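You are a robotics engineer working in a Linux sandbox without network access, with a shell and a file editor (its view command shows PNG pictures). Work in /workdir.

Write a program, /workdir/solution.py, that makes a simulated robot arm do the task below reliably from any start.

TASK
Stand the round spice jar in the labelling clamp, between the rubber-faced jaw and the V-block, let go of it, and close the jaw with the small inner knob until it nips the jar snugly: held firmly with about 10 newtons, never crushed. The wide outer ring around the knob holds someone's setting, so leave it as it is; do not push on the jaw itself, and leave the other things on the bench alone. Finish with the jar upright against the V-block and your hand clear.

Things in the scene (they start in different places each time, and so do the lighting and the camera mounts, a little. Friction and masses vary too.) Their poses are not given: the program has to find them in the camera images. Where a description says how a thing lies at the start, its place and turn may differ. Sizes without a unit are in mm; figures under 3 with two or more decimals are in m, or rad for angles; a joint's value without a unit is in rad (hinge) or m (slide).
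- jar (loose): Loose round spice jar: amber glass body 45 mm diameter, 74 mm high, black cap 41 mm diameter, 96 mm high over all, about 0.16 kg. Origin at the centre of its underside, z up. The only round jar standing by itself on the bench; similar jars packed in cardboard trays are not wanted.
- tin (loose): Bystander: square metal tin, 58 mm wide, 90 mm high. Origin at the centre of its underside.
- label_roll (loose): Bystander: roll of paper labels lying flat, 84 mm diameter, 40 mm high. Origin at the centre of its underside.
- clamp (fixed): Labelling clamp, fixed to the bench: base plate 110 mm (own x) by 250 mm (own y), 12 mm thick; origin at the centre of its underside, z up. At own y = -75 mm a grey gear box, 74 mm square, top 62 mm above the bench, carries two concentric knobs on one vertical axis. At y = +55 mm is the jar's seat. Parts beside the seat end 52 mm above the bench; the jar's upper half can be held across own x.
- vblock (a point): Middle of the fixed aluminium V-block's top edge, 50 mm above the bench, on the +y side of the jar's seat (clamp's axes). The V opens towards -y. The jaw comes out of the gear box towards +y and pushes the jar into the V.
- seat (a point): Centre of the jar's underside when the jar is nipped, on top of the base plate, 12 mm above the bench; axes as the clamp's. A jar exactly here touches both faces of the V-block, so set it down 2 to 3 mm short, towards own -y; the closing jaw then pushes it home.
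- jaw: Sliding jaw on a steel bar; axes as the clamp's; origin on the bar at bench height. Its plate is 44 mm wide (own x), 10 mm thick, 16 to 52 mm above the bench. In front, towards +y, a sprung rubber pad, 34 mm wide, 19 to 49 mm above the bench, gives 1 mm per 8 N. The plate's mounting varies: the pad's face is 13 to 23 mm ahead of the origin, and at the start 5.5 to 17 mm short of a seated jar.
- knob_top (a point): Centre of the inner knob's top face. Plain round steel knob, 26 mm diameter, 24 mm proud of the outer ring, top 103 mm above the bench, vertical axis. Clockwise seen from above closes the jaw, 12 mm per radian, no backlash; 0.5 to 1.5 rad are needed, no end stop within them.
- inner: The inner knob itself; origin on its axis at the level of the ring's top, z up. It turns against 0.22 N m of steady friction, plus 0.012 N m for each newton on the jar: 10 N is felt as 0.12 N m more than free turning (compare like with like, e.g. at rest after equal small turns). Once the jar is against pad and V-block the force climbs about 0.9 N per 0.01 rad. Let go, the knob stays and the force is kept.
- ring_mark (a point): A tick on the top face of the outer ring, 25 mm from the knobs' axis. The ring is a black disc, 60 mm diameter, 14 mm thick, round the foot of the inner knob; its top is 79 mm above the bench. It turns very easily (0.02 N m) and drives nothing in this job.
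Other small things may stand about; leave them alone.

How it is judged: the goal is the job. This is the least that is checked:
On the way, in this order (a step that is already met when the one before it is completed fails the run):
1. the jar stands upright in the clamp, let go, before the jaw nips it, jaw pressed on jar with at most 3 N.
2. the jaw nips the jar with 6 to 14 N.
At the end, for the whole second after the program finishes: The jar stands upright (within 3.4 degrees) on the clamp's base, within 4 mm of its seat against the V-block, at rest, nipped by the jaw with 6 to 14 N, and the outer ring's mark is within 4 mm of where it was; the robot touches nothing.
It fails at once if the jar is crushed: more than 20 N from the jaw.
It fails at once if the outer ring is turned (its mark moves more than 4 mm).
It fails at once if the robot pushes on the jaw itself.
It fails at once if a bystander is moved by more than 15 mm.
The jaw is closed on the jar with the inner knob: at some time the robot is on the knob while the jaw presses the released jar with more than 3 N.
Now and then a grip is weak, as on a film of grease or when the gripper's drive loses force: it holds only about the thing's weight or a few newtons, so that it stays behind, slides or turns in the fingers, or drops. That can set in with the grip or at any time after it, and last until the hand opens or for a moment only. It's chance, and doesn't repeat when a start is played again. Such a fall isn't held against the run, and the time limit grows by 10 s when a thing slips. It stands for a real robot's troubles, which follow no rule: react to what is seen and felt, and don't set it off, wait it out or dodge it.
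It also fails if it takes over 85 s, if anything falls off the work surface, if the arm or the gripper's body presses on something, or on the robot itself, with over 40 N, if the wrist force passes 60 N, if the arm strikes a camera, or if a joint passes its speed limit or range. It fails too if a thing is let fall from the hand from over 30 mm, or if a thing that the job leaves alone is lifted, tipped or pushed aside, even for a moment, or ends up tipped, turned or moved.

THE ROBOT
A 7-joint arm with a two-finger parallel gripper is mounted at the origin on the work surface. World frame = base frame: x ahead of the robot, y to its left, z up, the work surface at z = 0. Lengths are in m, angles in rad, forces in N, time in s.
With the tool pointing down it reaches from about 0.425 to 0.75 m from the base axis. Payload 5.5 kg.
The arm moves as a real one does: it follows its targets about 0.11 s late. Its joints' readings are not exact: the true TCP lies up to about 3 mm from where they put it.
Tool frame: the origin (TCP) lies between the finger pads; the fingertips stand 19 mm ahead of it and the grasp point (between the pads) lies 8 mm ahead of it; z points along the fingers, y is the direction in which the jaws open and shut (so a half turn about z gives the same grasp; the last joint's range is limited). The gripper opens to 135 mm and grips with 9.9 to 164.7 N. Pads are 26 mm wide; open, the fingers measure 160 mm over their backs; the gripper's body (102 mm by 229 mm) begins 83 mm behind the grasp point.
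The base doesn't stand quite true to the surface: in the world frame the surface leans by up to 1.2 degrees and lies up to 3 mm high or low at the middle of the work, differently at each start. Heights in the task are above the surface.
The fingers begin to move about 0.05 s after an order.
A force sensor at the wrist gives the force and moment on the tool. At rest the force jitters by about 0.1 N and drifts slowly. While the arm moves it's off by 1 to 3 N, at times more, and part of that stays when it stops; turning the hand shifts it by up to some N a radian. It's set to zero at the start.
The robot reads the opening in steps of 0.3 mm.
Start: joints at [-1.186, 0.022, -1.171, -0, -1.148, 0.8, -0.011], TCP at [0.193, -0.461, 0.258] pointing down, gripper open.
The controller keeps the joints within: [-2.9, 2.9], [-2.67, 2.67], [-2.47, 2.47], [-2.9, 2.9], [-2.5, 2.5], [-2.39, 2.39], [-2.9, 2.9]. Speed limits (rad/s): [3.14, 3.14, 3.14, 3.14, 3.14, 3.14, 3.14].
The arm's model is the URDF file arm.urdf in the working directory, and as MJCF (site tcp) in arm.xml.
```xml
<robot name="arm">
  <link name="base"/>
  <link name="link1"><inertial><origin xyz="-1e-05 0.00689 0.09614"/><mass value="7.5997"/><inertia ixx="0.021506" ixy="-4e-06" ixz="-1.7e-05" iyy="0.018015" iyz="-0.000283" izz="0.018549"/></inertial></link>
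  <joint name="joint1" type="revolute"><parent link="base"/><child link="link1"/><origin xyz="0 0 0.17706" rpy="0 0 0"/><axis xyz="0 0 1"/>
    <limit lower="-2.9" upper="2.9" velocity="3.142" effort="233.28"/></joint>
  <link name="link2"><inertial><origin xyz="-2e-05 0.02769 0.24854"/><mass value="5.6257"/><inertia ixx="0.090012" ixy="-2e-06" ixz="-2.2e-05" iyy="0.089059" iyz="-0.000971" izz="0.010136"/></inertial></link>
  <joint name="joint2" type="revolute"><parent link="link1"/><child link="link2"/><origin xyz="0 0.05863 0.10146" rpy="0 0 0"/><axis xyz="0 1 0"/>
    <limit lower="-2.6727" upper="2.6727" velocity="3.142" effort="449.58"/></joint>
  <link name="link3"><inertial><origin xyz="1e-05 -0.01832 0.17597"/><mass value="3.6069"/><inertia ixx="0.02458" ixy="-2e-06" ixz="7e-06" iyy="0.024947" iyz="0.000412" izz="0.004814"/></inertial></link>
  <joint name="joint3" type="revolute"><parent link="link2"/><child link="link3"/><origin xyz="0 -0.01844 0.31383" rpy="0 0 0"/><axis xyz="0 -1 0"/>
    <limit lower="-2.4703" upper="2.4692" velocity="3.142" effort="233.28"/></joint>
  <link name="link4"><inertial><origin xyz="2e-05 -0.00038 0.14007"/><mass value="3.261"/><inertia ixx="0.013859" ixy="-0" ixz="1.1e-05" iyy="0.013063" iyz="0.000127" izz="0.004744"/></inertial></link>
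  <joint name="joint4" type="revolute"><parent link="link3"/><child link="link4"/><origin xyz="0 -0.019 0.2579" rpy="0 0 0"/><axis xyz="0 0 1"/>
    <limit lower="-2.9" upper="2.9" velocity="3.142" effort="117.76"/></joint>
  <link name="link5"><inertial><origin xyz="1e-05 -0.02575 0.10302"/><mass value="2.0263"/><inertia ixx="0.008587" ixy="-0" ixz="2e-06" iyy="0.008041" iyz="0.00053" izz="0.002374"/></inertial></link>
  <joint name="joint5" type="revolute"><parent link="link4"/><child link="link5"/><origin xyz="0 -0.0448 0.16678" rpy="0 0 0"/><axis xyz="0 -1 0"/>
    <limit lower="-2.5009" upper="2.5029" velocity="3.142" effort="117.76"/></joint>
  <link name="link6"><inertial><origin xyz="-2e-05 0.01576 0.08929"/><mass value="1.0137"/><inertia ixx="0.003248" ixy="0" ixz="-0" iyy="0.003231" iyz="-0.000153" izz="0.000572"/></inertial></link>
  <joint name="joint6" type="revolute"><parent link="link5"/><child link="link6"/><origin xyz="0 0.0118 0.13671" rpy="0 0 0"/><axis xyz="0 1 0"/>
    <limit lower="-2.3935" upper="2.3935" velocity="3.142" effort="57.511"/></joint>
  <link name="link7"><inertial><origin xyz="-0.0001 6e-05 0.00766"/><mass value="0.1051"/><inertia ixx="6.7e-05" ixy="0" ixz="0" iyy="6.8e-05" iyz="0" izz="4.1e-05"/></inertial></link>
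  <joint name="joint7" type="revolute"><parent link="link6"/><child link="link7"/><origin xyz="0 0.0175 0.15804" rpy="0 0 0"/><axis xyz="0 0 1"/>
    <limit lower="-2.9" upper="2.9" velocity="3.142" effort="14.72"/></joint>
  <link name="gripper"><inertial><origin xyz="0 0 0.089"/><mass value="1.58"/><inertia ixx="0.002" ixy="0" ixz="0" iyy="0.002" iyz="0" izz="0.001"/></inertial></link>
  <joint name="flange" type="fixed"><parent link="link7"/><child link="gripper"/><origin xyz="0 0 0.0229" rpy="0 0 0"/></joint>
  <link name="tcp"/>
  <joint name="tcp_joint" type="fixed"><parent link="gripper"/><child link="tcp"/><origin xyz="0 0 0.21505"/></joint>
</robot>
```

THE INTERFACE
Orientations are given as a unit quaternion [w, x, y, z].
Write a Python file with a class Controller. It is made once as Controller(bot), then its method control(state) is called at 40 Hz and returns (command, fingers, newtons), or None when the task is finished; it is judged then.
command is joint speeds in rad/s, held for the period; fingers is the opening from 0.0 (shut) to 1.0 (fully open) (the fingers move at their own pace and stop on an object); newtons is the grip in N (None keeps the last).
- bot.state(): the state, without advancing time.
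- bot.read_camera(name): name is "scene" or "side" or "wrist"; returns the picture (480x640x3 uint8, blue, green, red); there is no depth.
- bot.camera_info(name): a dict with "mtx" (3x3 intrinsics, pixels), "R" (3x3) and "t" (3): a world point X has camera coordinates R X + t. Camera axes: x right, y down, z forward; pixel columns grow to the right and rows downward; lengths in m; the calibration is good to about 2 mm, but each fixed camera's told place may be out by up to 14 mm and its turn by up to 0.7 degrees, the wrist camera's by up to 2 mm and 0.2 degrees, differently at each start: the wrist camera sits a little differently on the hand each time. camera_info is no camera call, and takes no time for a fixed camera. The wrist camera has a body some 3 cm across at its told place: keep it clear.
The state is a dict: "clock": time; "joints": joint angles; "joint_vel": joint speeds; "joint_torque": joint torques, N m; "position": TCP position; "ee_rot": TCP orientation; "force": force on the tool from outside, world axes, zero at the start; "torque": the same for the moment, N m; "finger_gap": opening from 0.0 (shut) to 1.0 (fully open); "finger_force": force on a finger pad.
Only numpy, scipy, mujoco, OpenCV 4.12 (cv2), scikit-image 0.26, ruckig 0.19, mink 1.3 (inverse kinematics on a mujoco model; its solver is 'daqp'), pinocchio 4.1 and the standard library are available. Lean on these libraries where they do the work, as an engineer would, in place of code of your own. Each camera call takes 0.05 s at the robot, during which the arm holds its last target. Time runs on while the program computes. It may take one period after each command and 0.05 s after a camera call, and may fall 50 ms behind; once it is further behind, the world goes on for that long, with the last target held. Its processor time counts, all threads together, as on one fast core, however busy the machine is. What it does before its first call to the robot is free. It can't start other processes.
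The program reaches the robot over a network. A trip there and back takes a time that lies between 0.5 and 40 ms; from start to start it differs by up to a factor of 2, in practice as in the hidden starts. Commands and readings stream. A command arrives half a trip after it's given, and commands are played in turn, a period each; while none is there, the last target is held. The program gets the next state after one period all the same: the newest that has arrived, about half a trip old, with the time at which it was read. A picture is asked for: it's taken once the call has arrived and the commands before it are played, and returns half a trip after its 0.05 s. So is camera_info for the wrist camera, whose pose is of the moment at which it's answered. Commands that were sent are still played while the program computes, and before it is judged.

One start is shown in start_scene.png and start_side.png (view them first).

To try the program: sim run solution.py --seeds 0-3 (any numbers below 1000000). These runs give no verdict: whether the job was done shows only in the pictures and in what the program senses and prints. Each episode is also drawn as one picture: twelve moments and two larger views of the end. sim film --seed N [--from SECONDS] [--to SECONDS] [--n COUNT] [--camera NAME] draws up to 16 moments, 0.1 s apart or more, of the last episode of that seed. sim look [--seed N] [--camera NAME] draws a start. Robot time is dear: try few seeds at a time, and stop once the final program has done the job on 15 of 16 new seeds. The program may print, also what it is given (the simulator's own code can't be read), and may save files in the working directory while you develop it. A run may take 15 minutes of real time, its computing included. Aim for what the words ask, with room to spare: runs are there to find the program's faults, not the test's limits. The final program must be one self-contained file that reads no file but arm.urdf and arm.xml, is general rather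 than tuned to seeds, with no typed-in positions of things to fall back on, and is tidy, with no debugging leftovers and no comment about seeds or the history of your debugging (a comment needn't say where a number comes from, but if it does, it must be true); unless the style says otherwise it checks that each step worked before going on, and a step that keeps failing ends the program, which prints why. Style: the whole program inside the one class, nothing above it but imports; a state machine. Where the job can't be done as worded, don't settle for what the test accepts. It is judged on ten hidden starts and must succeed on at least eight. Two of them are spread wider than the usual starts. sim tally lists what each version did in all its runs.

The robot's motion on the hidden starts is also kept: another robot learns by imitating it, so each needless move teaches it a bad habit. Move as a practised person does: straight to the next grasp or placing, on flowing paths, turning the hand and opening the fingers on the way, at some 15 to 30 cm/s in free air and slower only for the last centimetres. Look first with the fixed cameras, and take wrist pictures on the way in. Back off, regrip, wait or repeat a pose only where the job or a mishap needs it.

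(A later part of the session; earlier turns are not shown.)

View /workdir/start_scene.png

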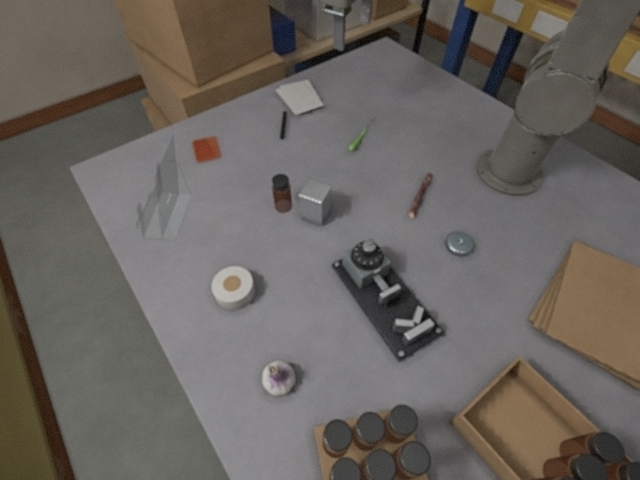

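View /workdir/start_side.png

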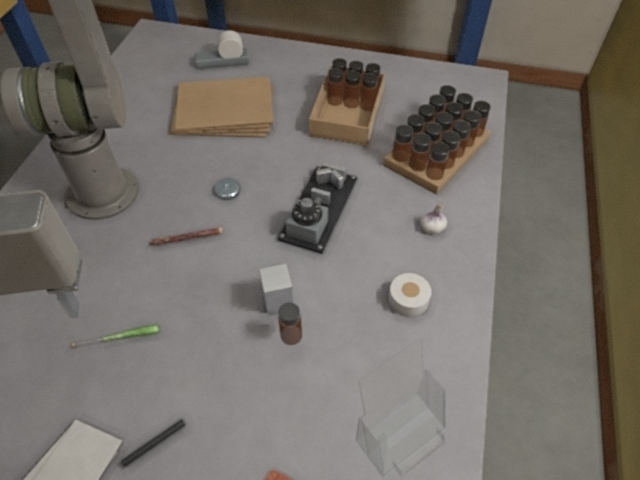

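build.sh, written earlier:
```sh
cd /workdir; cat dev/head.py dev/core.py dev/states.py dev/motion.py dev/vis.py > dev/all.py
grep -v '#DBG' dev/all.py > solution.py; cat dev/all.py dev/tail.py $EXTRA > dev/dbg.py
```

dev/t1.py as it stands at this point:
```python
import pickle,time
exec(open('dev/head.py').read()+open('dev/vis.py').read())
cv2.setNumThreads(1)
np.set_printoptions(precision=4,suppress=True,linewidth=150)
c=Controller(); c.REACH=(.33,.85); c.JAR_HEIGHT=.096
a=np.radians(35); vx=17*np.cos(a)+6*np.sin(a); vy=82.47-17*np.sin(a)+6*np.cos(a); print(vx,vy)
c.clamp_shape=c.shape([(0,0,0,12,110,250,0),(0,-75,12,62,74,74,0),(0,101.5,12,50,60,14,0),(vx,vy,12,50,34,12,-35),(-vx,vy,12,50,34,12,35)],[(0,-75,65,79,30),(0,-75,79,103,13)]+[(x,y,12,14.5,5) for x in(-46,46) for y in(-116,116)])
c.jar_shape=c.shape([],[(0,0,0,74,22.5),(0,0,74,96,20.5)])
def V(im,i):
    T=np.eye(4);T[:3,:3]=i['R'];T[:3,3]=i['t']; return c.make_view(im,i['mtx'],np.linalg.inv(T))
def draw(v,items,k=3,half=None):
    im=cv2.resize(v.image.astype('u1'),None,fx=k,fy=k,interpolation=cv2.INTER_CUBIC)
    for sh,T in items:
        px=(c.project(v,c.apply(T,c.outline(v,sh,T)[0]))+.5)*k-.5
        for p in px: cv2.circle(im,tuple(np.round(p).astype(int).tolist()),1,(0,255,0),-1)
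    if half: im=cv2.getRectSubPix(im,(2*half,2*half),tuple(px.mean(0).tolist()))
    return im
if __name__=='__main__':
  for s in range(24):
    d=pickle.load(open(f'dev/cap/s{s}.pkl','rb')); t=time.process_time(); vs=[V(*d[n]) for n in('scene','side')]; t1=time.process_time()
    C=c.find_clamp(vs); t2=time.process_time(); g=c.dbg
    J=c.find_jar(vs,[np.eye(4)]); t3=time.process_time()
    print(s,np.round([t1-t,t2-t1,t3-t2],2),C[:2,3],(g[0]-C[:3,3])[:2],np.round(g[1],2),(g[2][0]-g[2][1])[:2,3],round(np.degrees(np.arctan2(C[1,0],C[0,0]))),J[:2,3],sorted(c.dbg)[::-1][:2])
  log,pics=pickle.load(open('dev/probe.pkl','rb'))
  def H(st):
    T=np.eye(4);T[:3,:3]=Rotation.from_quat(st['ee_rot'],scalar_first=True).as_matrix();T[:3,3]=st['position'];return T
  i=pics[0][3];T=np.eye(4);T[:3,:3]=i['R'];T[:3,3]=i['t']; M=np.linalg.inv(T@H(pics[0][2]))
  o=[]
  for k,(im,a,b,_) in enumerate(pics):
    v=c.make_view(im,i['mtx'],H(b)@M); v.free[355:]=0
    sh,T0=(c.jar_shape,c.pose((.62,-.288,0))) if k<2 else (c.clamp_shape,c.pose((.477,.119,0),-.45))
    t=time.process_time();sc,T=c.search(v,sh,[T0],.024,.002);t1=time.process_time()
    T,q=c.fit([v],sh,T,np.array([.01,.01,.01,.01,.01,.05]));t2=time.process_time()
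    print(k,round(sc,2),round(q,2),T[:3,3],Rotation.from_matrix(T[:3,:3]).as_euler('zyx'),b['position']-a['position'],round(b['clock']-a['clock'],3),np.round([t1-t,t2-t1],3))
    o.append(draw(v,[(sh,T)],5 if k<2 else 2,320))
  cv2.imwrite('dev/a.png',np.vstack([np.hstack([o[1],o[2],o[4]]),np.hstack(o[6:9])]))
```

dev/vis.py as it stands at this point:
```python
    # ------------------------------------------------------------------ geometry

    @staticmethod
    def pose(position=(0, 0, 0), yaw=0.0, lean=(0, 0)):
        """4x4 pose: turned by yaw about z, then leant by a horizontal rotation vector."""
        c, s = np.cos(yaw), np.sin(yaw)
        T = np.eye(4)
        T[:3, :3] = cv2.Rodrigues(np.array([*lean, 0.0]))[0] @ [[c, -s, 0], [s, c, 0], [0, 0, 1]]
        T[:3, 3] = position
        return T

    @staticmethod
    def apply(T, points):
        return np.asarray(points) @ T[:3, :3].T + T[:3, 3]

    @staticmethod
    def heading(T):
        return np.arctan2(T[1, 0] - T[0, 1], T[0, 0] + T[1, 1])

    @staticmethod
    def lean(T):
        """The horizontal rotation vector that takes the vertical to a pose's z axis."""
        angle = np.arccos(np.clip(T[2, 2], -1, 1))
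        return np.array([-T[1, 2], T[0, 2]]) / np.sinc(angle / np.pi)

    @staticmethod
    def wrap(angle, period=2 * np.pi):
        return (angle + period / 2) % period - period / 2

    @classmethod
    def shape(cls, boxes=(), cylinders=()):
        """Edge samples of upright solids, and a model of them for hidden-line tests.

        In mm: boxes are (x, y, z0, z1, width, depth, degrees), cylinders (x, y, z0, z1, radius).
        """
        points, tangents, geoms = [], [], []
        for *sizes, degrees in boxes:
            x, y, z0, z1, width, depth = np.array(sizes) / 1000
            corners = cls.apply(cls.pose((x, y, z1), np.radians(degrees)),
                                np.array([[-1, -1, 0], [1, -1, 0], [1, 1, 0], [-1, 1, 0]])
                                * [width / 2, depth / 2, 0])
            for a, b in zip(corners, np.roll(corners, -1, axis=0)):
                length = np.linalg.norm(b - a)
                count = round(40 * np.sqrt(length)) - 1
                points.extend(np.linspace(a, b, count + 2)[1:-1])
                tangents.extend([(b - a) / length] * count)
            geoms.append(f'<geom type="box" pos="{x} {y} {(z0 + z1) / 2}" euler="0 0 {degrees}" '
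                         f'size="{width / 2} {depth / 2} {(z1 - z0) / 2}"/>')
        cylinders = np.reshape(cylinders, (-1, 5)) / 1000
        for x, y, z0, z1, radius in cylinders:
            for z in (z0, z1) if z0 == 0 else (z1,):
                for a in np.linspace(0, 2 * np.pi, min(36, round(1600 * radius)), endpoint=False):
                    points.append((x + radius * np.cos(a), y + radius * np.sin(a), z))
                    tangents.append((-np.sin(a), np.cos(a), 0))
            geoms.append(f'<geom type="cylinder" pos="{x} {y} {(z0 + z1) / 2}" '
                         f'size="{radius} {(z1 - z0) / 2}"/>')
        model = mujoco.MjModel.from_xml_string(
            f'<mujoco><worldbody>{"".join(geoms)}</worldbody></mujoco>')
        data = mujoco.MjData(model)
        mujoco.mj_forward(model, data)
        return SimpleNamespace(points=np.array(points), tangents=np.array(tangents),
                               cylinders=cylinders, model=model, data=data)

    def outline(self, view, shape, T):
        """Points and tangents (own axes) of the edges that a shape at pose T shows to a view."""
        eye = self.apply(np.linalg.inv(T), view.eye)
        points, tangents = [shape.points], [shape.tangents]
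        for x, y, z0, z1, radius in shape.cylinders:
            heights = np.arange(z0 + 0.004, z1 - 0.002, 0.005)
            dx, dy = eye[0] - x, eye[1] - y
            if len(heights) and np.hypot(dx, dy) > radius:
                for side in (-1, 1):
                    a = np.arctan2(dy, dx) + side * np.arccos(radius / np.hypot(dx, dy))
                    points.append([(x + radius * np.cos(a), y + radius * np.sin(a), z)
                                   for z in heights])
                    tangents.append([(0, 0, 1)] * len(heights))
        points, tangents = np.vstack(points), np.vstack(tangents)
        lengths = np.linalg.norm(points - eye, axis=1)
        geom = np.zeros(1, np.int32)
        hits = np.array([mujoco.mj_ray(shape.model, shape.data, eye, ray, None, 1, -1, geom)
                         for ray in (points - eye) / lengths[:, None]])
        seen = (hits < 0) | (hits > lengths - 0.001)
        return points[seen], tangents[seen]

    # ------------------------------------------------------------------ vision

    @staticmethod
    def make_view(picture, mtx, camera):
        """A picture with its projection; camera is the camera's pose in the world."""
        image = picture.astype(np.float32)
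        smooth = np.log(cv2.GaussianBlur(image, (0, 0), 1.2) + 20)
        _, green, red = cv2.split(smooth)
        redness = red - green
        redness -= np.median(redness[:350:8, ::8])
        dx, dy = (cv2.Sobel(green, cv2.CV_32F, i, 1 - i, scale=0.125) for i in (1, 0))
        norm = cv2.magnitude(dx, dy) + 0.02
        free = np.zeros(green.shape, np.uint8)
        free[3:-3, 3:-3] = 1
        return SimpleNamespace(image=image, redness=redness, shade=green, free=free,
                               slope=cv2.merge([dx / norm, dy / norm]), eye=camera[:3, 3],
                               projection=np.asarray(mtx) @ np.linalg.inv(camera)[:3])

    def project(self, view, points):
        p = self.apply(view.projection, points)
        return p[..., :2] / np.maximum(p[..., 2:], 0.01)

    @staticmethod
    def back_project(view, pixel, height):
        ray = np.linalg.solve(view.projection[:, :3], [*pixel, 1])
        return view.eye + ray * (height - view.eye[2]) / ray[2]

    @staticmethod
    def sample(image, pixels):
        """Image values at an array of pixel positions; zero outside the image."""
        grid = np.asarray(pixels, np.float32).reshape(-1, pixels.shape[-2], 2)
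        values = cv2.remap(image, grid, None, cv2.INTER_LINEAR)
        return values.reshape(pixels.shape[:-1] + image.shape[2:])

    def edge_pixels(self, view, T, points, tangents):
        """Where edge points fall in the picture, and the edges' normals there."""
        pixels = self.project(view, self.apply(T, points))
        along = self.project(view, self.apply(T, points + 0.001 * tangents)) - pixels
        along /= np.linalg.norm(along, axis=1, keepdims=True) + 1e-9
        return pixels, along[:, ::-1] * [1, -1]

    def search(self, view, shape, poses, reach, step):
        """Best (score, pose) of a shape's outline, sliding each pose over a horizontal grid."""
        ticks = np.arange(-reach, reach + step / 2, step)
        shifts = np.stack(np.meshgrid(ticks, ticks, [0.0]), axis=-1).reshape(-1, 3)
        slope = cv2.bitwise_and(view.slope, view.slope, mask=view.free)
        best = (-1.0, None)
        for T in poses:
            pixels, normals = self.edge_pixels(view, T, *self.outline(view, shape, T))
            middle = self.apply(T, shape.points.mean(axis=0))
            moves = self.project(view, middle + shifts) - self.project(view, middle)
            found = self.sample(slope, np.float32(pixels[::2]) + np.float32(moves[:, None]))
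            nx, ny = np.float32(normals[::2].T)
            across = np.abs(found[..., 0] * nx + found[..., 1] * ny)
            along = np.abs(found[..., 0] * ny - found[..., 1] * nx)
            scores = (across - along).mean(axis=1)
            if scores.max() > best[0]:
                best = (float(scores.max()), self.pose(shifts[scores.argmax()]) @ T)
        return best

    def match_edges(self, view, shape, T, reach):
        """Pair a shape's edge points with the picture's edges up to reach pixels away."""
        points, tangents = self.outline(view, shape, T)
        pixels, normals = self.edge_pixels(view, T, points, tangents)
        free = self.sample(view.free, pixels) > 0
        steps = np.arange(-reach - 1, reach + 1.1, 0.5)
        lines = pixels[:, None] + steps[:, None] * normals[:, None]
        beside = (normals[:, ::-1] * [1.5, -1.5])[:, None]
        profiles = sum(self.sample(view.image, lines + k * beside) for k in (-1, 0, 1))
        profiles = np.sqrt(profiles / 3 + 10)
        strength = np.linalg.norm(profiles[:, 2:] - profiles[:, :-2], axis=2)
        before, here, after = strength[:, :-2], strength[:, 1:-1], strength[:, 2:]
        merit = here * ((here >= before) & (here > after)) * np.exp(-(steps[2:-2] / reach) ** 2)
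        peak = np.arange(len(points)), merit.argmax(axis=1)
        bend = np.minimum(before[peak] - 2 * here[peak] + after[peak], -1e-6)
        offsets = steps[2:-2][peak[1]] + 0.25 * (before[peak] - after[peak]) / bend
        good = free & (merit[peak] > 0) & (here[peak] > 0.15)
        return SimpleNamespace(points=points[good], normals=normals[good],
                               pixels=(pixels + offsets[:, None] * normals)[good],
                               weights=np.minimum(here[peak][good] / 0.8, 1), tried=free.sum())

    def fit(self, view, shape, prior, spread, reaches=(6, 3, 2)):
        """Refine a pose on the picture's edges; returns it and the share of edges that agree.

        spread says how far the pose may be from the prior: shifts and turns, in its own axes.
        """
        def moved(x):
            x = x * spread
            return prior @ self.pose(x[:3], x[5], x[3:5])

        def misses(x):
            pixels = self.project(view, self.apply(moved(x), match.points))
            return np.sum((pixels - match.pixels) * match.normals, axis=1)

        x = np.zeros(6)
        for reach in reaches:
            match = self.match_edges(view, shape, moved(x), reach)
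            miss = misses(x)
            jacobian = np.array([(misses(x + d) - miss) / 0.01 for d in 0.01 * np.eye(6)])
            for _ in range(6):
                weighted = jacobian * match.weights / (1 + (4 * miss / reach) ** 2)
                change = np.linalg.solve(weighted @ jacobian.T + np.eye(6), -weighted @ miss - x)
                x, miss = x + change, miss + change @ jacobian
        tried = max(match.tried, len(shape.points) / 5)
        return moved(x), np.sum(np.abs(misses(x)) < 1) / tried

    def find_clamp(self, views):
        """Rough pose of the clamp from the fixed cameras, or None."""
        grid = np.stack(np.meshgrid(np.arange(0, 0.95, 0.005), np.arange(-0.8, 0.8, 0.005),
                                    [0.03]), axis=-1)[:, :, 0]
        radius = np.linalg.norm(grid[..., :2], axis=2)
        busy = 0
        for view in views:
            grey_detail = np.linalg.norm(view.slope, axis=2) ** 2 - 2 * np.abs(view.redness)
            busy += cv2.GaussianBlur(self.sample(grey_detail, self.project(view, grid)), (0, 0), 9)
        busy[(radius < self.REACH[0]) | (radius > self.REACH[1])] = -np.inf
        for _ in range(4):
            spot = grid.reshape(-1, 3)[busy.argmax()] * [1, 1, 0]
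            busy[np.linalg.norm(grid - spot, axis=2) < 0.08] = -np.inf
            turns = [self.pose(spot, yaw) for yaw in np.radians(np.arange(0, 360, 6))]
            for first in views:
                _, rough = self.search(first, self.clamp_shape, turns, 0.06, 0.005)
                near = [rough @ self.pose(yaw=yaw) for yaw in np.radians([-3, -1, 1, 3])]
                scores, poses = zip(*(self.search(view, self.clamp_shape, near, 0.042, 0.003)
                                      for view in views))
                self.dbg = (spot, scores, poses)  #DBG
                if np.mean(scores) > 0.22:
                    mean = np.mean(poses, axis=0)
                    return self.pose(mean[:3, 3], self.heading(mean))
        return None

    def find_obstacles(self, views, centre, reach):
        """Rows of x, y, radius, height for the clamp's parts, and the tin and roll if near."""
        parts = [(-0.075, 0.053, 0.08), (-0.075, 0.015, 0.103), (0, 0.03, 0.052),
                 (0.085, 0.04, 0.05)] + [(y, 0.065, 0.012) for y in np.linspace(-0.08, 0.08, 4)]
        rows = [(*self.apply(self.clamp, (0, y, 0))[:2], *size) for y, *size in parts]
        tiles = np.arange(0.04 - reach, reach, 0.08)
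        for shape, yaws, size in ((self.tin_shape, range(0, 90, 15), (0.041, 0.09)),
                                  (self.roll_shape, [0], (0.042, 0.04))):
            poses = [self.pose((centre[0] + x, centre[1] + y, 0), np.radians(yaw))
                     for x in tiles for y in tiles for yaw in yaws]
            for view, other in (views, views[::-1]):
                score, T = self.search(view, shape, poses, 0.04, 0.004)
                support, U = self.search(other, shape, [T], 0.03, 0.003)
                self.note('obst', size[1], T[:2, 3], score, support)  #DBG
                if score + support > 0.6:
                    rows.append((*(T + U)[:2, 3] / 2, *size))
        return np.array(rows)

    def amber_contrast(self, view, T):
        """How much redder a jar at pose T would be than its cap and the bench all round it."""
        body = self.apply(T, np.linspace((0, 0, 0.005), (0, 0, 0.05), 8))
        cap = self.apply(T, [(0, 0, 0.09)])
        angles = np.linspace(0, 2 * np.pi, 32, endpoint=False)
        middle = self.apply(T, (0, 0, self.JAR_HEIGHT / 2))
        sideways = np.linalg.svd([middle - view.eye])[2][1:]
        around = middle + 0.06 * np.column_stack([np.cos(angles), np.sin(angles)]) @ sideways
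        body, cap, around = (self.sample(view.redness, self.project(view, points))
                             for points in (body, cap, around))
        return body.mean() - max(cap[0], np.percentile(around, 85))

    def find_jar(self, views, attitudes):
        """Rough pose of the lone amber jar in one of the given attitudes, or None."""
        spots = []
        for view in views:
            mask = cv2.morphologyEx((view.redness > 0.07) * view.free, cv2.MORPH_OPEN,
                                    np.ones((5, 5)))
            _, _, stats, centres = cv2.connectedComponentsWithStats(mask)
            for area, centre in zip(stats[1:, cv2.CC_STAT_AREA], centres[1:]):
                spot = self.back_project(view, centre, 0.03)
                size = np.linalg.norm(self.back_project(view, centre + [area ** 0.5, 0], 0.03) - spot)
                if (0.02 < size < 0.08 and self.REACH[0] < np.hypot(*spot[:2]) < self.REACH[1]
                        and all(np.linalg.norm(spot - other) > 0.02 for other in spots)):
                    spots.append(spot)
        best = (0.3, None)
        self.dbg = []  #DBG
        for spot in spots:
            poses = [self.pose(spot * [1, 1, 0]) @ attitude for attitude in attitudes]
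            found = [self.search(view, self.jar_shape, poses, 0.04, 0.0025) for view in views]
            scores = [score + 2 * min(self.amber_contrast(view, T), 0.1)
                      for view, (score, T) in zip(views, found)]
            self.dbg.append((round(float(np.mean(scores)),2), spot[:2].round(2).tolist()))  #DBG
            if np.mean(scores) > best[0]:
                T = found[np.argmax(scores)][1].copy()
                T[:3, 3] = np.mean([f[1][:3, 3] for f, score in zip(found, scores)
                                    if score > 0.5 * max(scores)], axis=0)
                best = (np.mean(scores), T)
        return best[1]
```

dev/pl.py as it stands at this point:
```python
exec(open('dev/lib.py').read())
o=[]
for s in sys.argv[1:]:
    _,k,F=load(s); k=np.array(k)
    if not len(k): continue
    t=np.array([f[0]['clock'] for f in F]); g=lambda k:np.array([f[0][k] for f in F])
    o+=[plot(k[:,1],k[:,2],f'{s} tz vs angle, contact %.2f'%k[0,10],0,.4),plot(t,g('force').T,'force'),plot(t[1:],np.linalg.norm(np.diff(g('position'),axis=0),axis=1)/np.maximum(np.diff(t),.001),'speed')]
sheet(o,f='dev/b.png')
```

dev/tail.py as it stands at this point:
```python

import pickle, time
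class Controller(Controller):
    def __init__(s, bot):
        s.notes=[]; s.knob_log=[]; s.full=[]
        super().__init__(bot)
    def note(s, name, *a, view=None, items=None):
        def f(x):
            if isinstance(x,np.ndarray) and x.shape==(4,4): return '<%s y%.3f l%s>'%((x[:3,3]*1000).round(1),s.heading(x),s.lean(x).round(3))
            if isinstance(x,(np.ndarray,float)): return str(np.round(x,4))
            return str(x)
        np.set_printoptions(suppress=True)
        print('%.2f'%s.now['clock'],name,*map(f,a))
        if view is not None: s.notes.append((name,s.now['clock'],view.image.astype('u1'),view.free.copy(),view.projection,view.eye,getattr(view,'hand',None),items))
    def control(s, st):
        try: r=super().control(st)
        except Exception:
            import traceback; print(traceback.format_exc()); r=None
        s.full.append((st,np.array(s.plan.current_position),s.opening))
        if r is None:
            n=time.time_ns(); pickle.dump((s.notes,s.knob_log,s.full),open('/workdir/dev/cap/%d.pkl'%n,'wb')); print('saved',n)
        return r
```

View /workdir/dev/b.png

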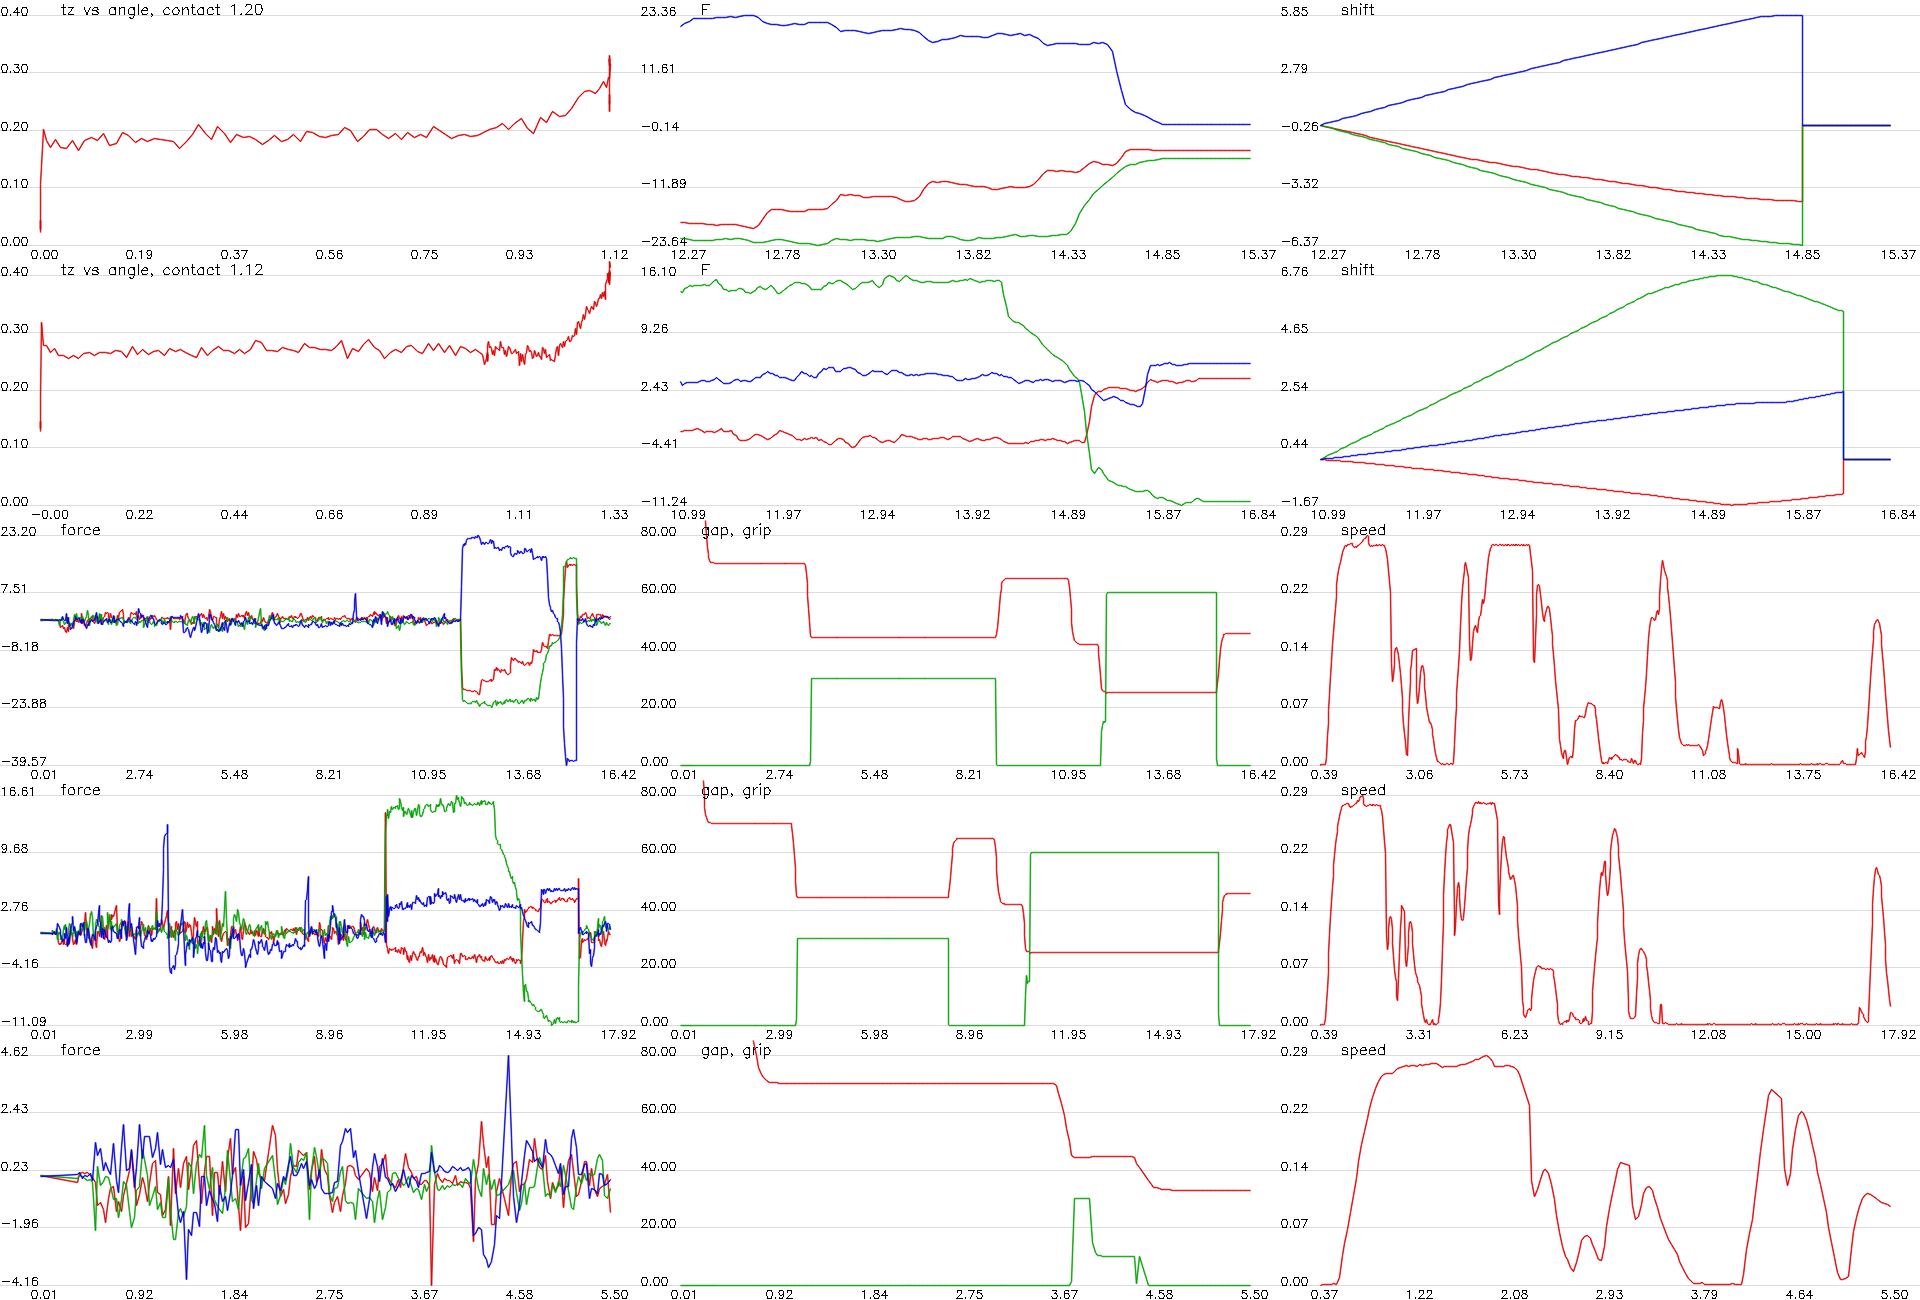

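```bash
cd /workdir; sed -i 's/s.plan.current_position/s.planned/' dev/tail.py; python3 - <<'E'
exec(open('dev/ed.py').read())
f='dev/vis.py'
sub(f,'''            for a, b in zip(corners, np.roll(corners, -1, axis=0)):
''','''            edges = list(zip(corners, np.roll(corners, -1, axis=0)))
            if z1 - z0 > max(width, depth) and z0 == 0:
                feet = corners * [1, 1, 0]
                edges += [*zip(corners, feet), *zip(feet, np.roll(feet, -1, axis=0))]
            for a, b in edges:
''')
between(f,"        tiles = np.arange","    def amber_contrast",'''        tiles = np.arange(0.04 - reach, reach, 0.08)
        for shape, yaws, least, size in ((self.tin_shape, range(0, 90, 15), 0.3, (0.041, 0.09)),
                                         (self.roll_shape, [0], 0.42, (0.042, 0.04))):
            poses = [self.pose((centre[0] + x, centre[1] + y, 0), np.radians(yaw))
                     for x in tiles for y in tiles for yaw in yaws]
            for view, other in (views, views[::-1]):
                _, T = self.search(view, shape, poses, 0.04, 0.004)
                turns = [T @ self.pose(yaw=yaw) for yaw in (-0.09, 0, 0.09)]
                score, T = self.search(view, shape, turns, 0.006, 0.002)
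                support, U = self.search(other, shape, [T], 0.036, 0.002)
                self.note('obst', size[1], T[:2, 3], (score + support) / 2, (score + support) / 2 > least)  #DBG
                if (score + support) / 2 > least:
                    rows.append((*(T + U)[:2, 3] / 2, *size))
                    break
        return np.array(rows)

''')
E
sh dev/build.sh; OMP_NUM_THREADS=1 python3 - <<'E'
exec(open('dev/lib.py').read())
import time
for s in range(24):
    c=Controller(Bot(s)); L=[]; c.note=lambda *a,**k:L.append('%s %s %.2f d%.3f|'%(a[1],a[2].round(2),a[3],np.linalg.norm(a[2]-c.jar[:2,3])))
    t=time.time(); next(c.survey()); print(s,round(time.time()-t,2),*L); L.clear()
    c.find_obstacles(c.fixed_views(),(.6,-.2),.28); print('        ',*L)
E
```

```text
0 0.31 0.09 [ 0.63 -0.3 ] 0.25 d0.011| 0.09 [ 0.51 -0.23] 0.29 d0.122| 0.04 [ 0.53 -0.21] 0.31 d0.122| 0.04 [ 0.51 -0.23] 0.30 d0.124|
         0.09 [ 0.48 -0.17] 0.46 d0.189| 0.04 [ 0.77 -0.12] 0.61 d0.221|
1 0.27 0.09 [ 0.51 -0.18] 0.48 d0.166| 0.04 [ 0.69 -0.32] 0.21 d0.065| 0.04 [ 0.51 -0.21] 0.28 d0.150|
         0.09 [ 0.51 -0.18] 0.48 d0.166| 0.04 [ 0.79 -0.16] 0.66 d0.200|
2 0.28 0.09 [ 0.52 -0.16] 0.55 d0.120| 0.04 [ 0.51 -0.19] 0.31 d0.107| 0.04 [ 0.53 -0.15] 0.31 d0.125|
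         0.09 [ 0.52 -0.16] 0.55 d0.120| 0.04 [ 0.78 -0.09] 0.60 d0.268|
3 0.26 0.09 [ 0.48 -0.15] 0.40 d0.142| 0.04 [ 0.47 -0.16] 0.28 d0.140| 0.04 [ 0.55 -0.26] 0.28 d0.018|
         0.09 [ 0.48 -0.15] 0.40 d0.142| 0.04 [ 0.79 -0.11] 0.61 d0.271|
4 0.34 0.09 [ 0.56 -0.37] 0.22 d0.052| 0.09 [ 0.54 -0.27] 0.19 d0.071| 0.04 [ 0.53 -0.37] 0.27 d0.029| 0.04 [ 0.5  -0.33] 0.25 d0.022|
         0.09 [ 0.52 -0.2 ] 0.40 d0.136| 0.04 [ 0.82 -0.08] 0.63 d0.398|
5 0.3 0.09 [ 0.53 -0.16] 0.24 d0.060| 0.09 [ 0.56 -0.15] 0.25 d0.075| 0.04 [ 0.61 -0.07] 0.40 d0.120| 0.04 [ 0.61 -0.06] 0.41 d0.126|
         0.09 [ 0.6  -0.33] 0.49 d0.243| 0.04 [ 0.8  -0.12] 0.61 d0.304|
6 0.29 0.09 [ 0.66 -0.06] 0.24 d0.128| 0.09 [ 0.66 -0.06] 0.27 d0.130| 0.04 [ 0.64 -0.1 ] 0.41 d0.087| 0.04 [ 0.64 -0.07] 0.42 d0.116|
         0.09 [ 0.65 -0.36] 0.44 d0.197| 0.04 [ 0.81 -0.11] 0.63 d0.233|
7 0.28 0.09 [ 0.5  -0.44] 0.24 d0.007| 0.09 [ 0.5  -0.43] 0.23 d0.011| 0.04 [ 0.61 -0.53] 0.18 d0.150| 0.04 [ 0.48 -0.45] 0.28 d0.017|
         0.09 [ 0.42 -0.18] 0.39 d0.266| 0.04 [ 0.73 -0.13] 0.65 d0.396|
8 0.27 0.09 [ 0.58 -0.33] 0.51 d0.120| 0.04 [ 0.55 -0.38] 0.29 d0.103| 0.04 [ 0.56 -0.34] 0.28 d0.101|
         0.09 [ 0.58 -0.33] 0.51 d0.120| 0.04 [ 0.73 -0.11] 0.59 d0.340|
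9 0.28 0.09 [ 0.6  -0.07] 0.26 d0.010| 0.09 [ 0.66 -0.06] 0.24 d0.050| 0.04 [ 0.65 -0.12] 0.22 d0.066| 0.04 [0.62 0.04] 0.39 d0.110|
         0.09 [ 0.53 -0.36] 0.45 d0.299| 0.04 [ 0.75 -0.09] 0.62 d0.146|
10 0.3 0.09 [ 0.46 -0.23] 0.36 d0.092| 0.04 [ 0.57 -0.35] 0.21 d0.084| 0.04 [ 0.51 -0.27] 0.28 d0.025|
         0.09 [ 0.67 -0.06] 0.25 d0.253| 0.09 [ 0.45 -0.22] 0.38 d0.100| 0.04 [ 0.78 -0.07] 0.61 d0.311|
11 0.29 0.09 [ 0.46 -0.21] 0.24 d0.010| 0.09 [ 0.51 -0.19] 0.21 d0.054| 0.04 [ 0.43 -0.21] 0.27 d0.034| 0.04 [ 0.44 -0.19] 0.27 d0.024|
         0.09 [ 0.59 -0.34] 0.34 d0.195| 0.04 [ 0.78 -0.14] 0.56 d0.333|
12 0.28 0.09 [ 0.65 -0.24] 0.28 d0.021| 0.09 [ 0.64 -0.21] 0.27 d0.014| 0.04 [ 0.73 -0.12] 0.61 d0.131|
         0.09 [ 0.5  -0.24] 0.48 d0.146| 0.04 [ 0.73 -0.12] 0.61 d0.131|
13 0.27 0.09 [ 0.63 -0.25] 0.25 d0.010| 0.09 [ 0.73 -0.16] 0.26 d0.146| 0.04 [ 0.72 -0.13] 0.45 d0.157|
         0.09 [ 0.41 -0.15] 0.47 d0.226| 0.04 [ 0.73 -0.12] 0.56 d0.175|
14 0.36 0.09 [ 0.45 -0.09] 0.24 d0.064| 0.09 [ 0.52 -0.14] 0.20 d0.044| 0.04 [ 0.47 -0.17] 0.27 d0.023| 0.04 [ 0.45 -0.14] 0.29 d0.035|
         0.09 [ 0.62 -0.3 ] 0.44 d0.206| 0.04 [ 0.76 -0.14] 0.64 d0.278|
15 0.3 0.09 [ 0.57 -0.1 ] 0.29 d0.056| 0.09 [ 0.57 -0.1 ] 0.26 d0.052| 0.04 [ 0.55 -0.26] 0.27 d0.125| 0.04 [ 0.61 -0.12] 0.25 d0.028|
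         0.09 [ 0.57 -0.31] 0.46 d0.171| 0.04 [ 0.76 -0.17] 0.64 d0.162|
16 0.32 0.09 [ 0.6  -0.42] 0.30 d0.046| 0.09 [ 0.51 -0.43] 0.23 d0.059| 0.04 [ 0.63 -0.53] 0.20 d0.144| 0.04 [ 0.57 -0.4 ] 0.29 d0.011|
         0.09 [ 0.52 -0.18] 0.47 d0.227| 0.04 [ 0.8  -0.08] 0.44 d0.405|
17 0.28 0.09 [ 0.61 -0.16] 0.22 d0.057| 0.09 [ 0.55 -0.07] 0.21 d0.051| 0.04 [ 0.61 -0.17] 0.21 d0.071| 0.04 [ 0.52 -0.  ] 0.37 d0.127|
         0.09 [ 0.62 -0.37] 0.47 d0.252| 0.04 [ 0.81 -0.08] 0.61 d0.248|
18 0.25 0.09 [ 0.62 -0.37] 0.38 d0.108| 0.04 [ 0.6  -0.27] 0.27 d0.026| 0.04 [ 0.63 -0.24] 0.25 d0.023|
         0.09 [ 0.62 -0.37] 0.38 d0.108| 0.04 [ 0.81 -0.11] 0.66 d0.246|
19 0.29 0.09 [ 0.42 -0.07] 0.26 d0.059| 0.09 [ 0.47 -0.1 ] 0.25 d0.016| 0.04 [0.58 0.  ] 0.38 d0.164| 0.04 [ 0.47 -0.09] 0.26 d0.028|
         0.09 [ 0.6 -0.3] 0.55 d0.235| 0.04 [ 0.8  -0.07] 0.64 d0.340|
20 0.33 0.09 [ 0.3  -0.08] 0.18 d0.133| 0.09 [ 0.44 -0.16] 0.30 d0.054| 0.04 [ 0.4  -0.19] 0.28 d0.011| 0.04 [ 0.37 -0.17] 0.27 d0.018|
         0.09 [ 0.56 -0.38] 0.48 d0.264| 0.04 [ 0.72 -0.16] 0.65 d0.330|
21 0.31 0.09 [ 0.4  -0.27] 0.24 d0.053| 0.09 [ 0.33 -0.25] 0.26 d0.050| 0.04 [ 0.34 -0.23] 0.25 d0.029| 0.04 [ 0.36 -0.18] 0.24 d0.040|
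         0.09 [ 0.63 -0.35] 0.45 d0.291| 0.04 [ 0.73 -0.06] 0.64 d0.392|
22 0.28 0.09 [ 0.44 -0.07] 0.23 d0.013| 0.09 [ 0.45 -0.05] 0.27 d0.016| 0.04 [ 0.44 -0.1 ] 0.21 d0.037| 0.04 [ 0.43 -0.05] 0.24 d0.031|
         0.09 [ 0.59 -0.3 ] 0.49 d0.274| 0.04 [ 0.74 -0.16] 0.66 d0.305|
23 0.27 0.09 [ 0.61 -0.24] 0.26 d0.048| 0.09 [ 0.7  -0.21] 0.18 d0.055| 0.04 [ 0.67 -0.28] 0.30 d0.026| 0.04 [ 0.63 -0.25] 0.30 d0.026|
         0.09 [ 0.51 -0.16] 0.46 d0.174| 0.04 [ 0.73 -0.1 ] 0.66 d0.172|
```

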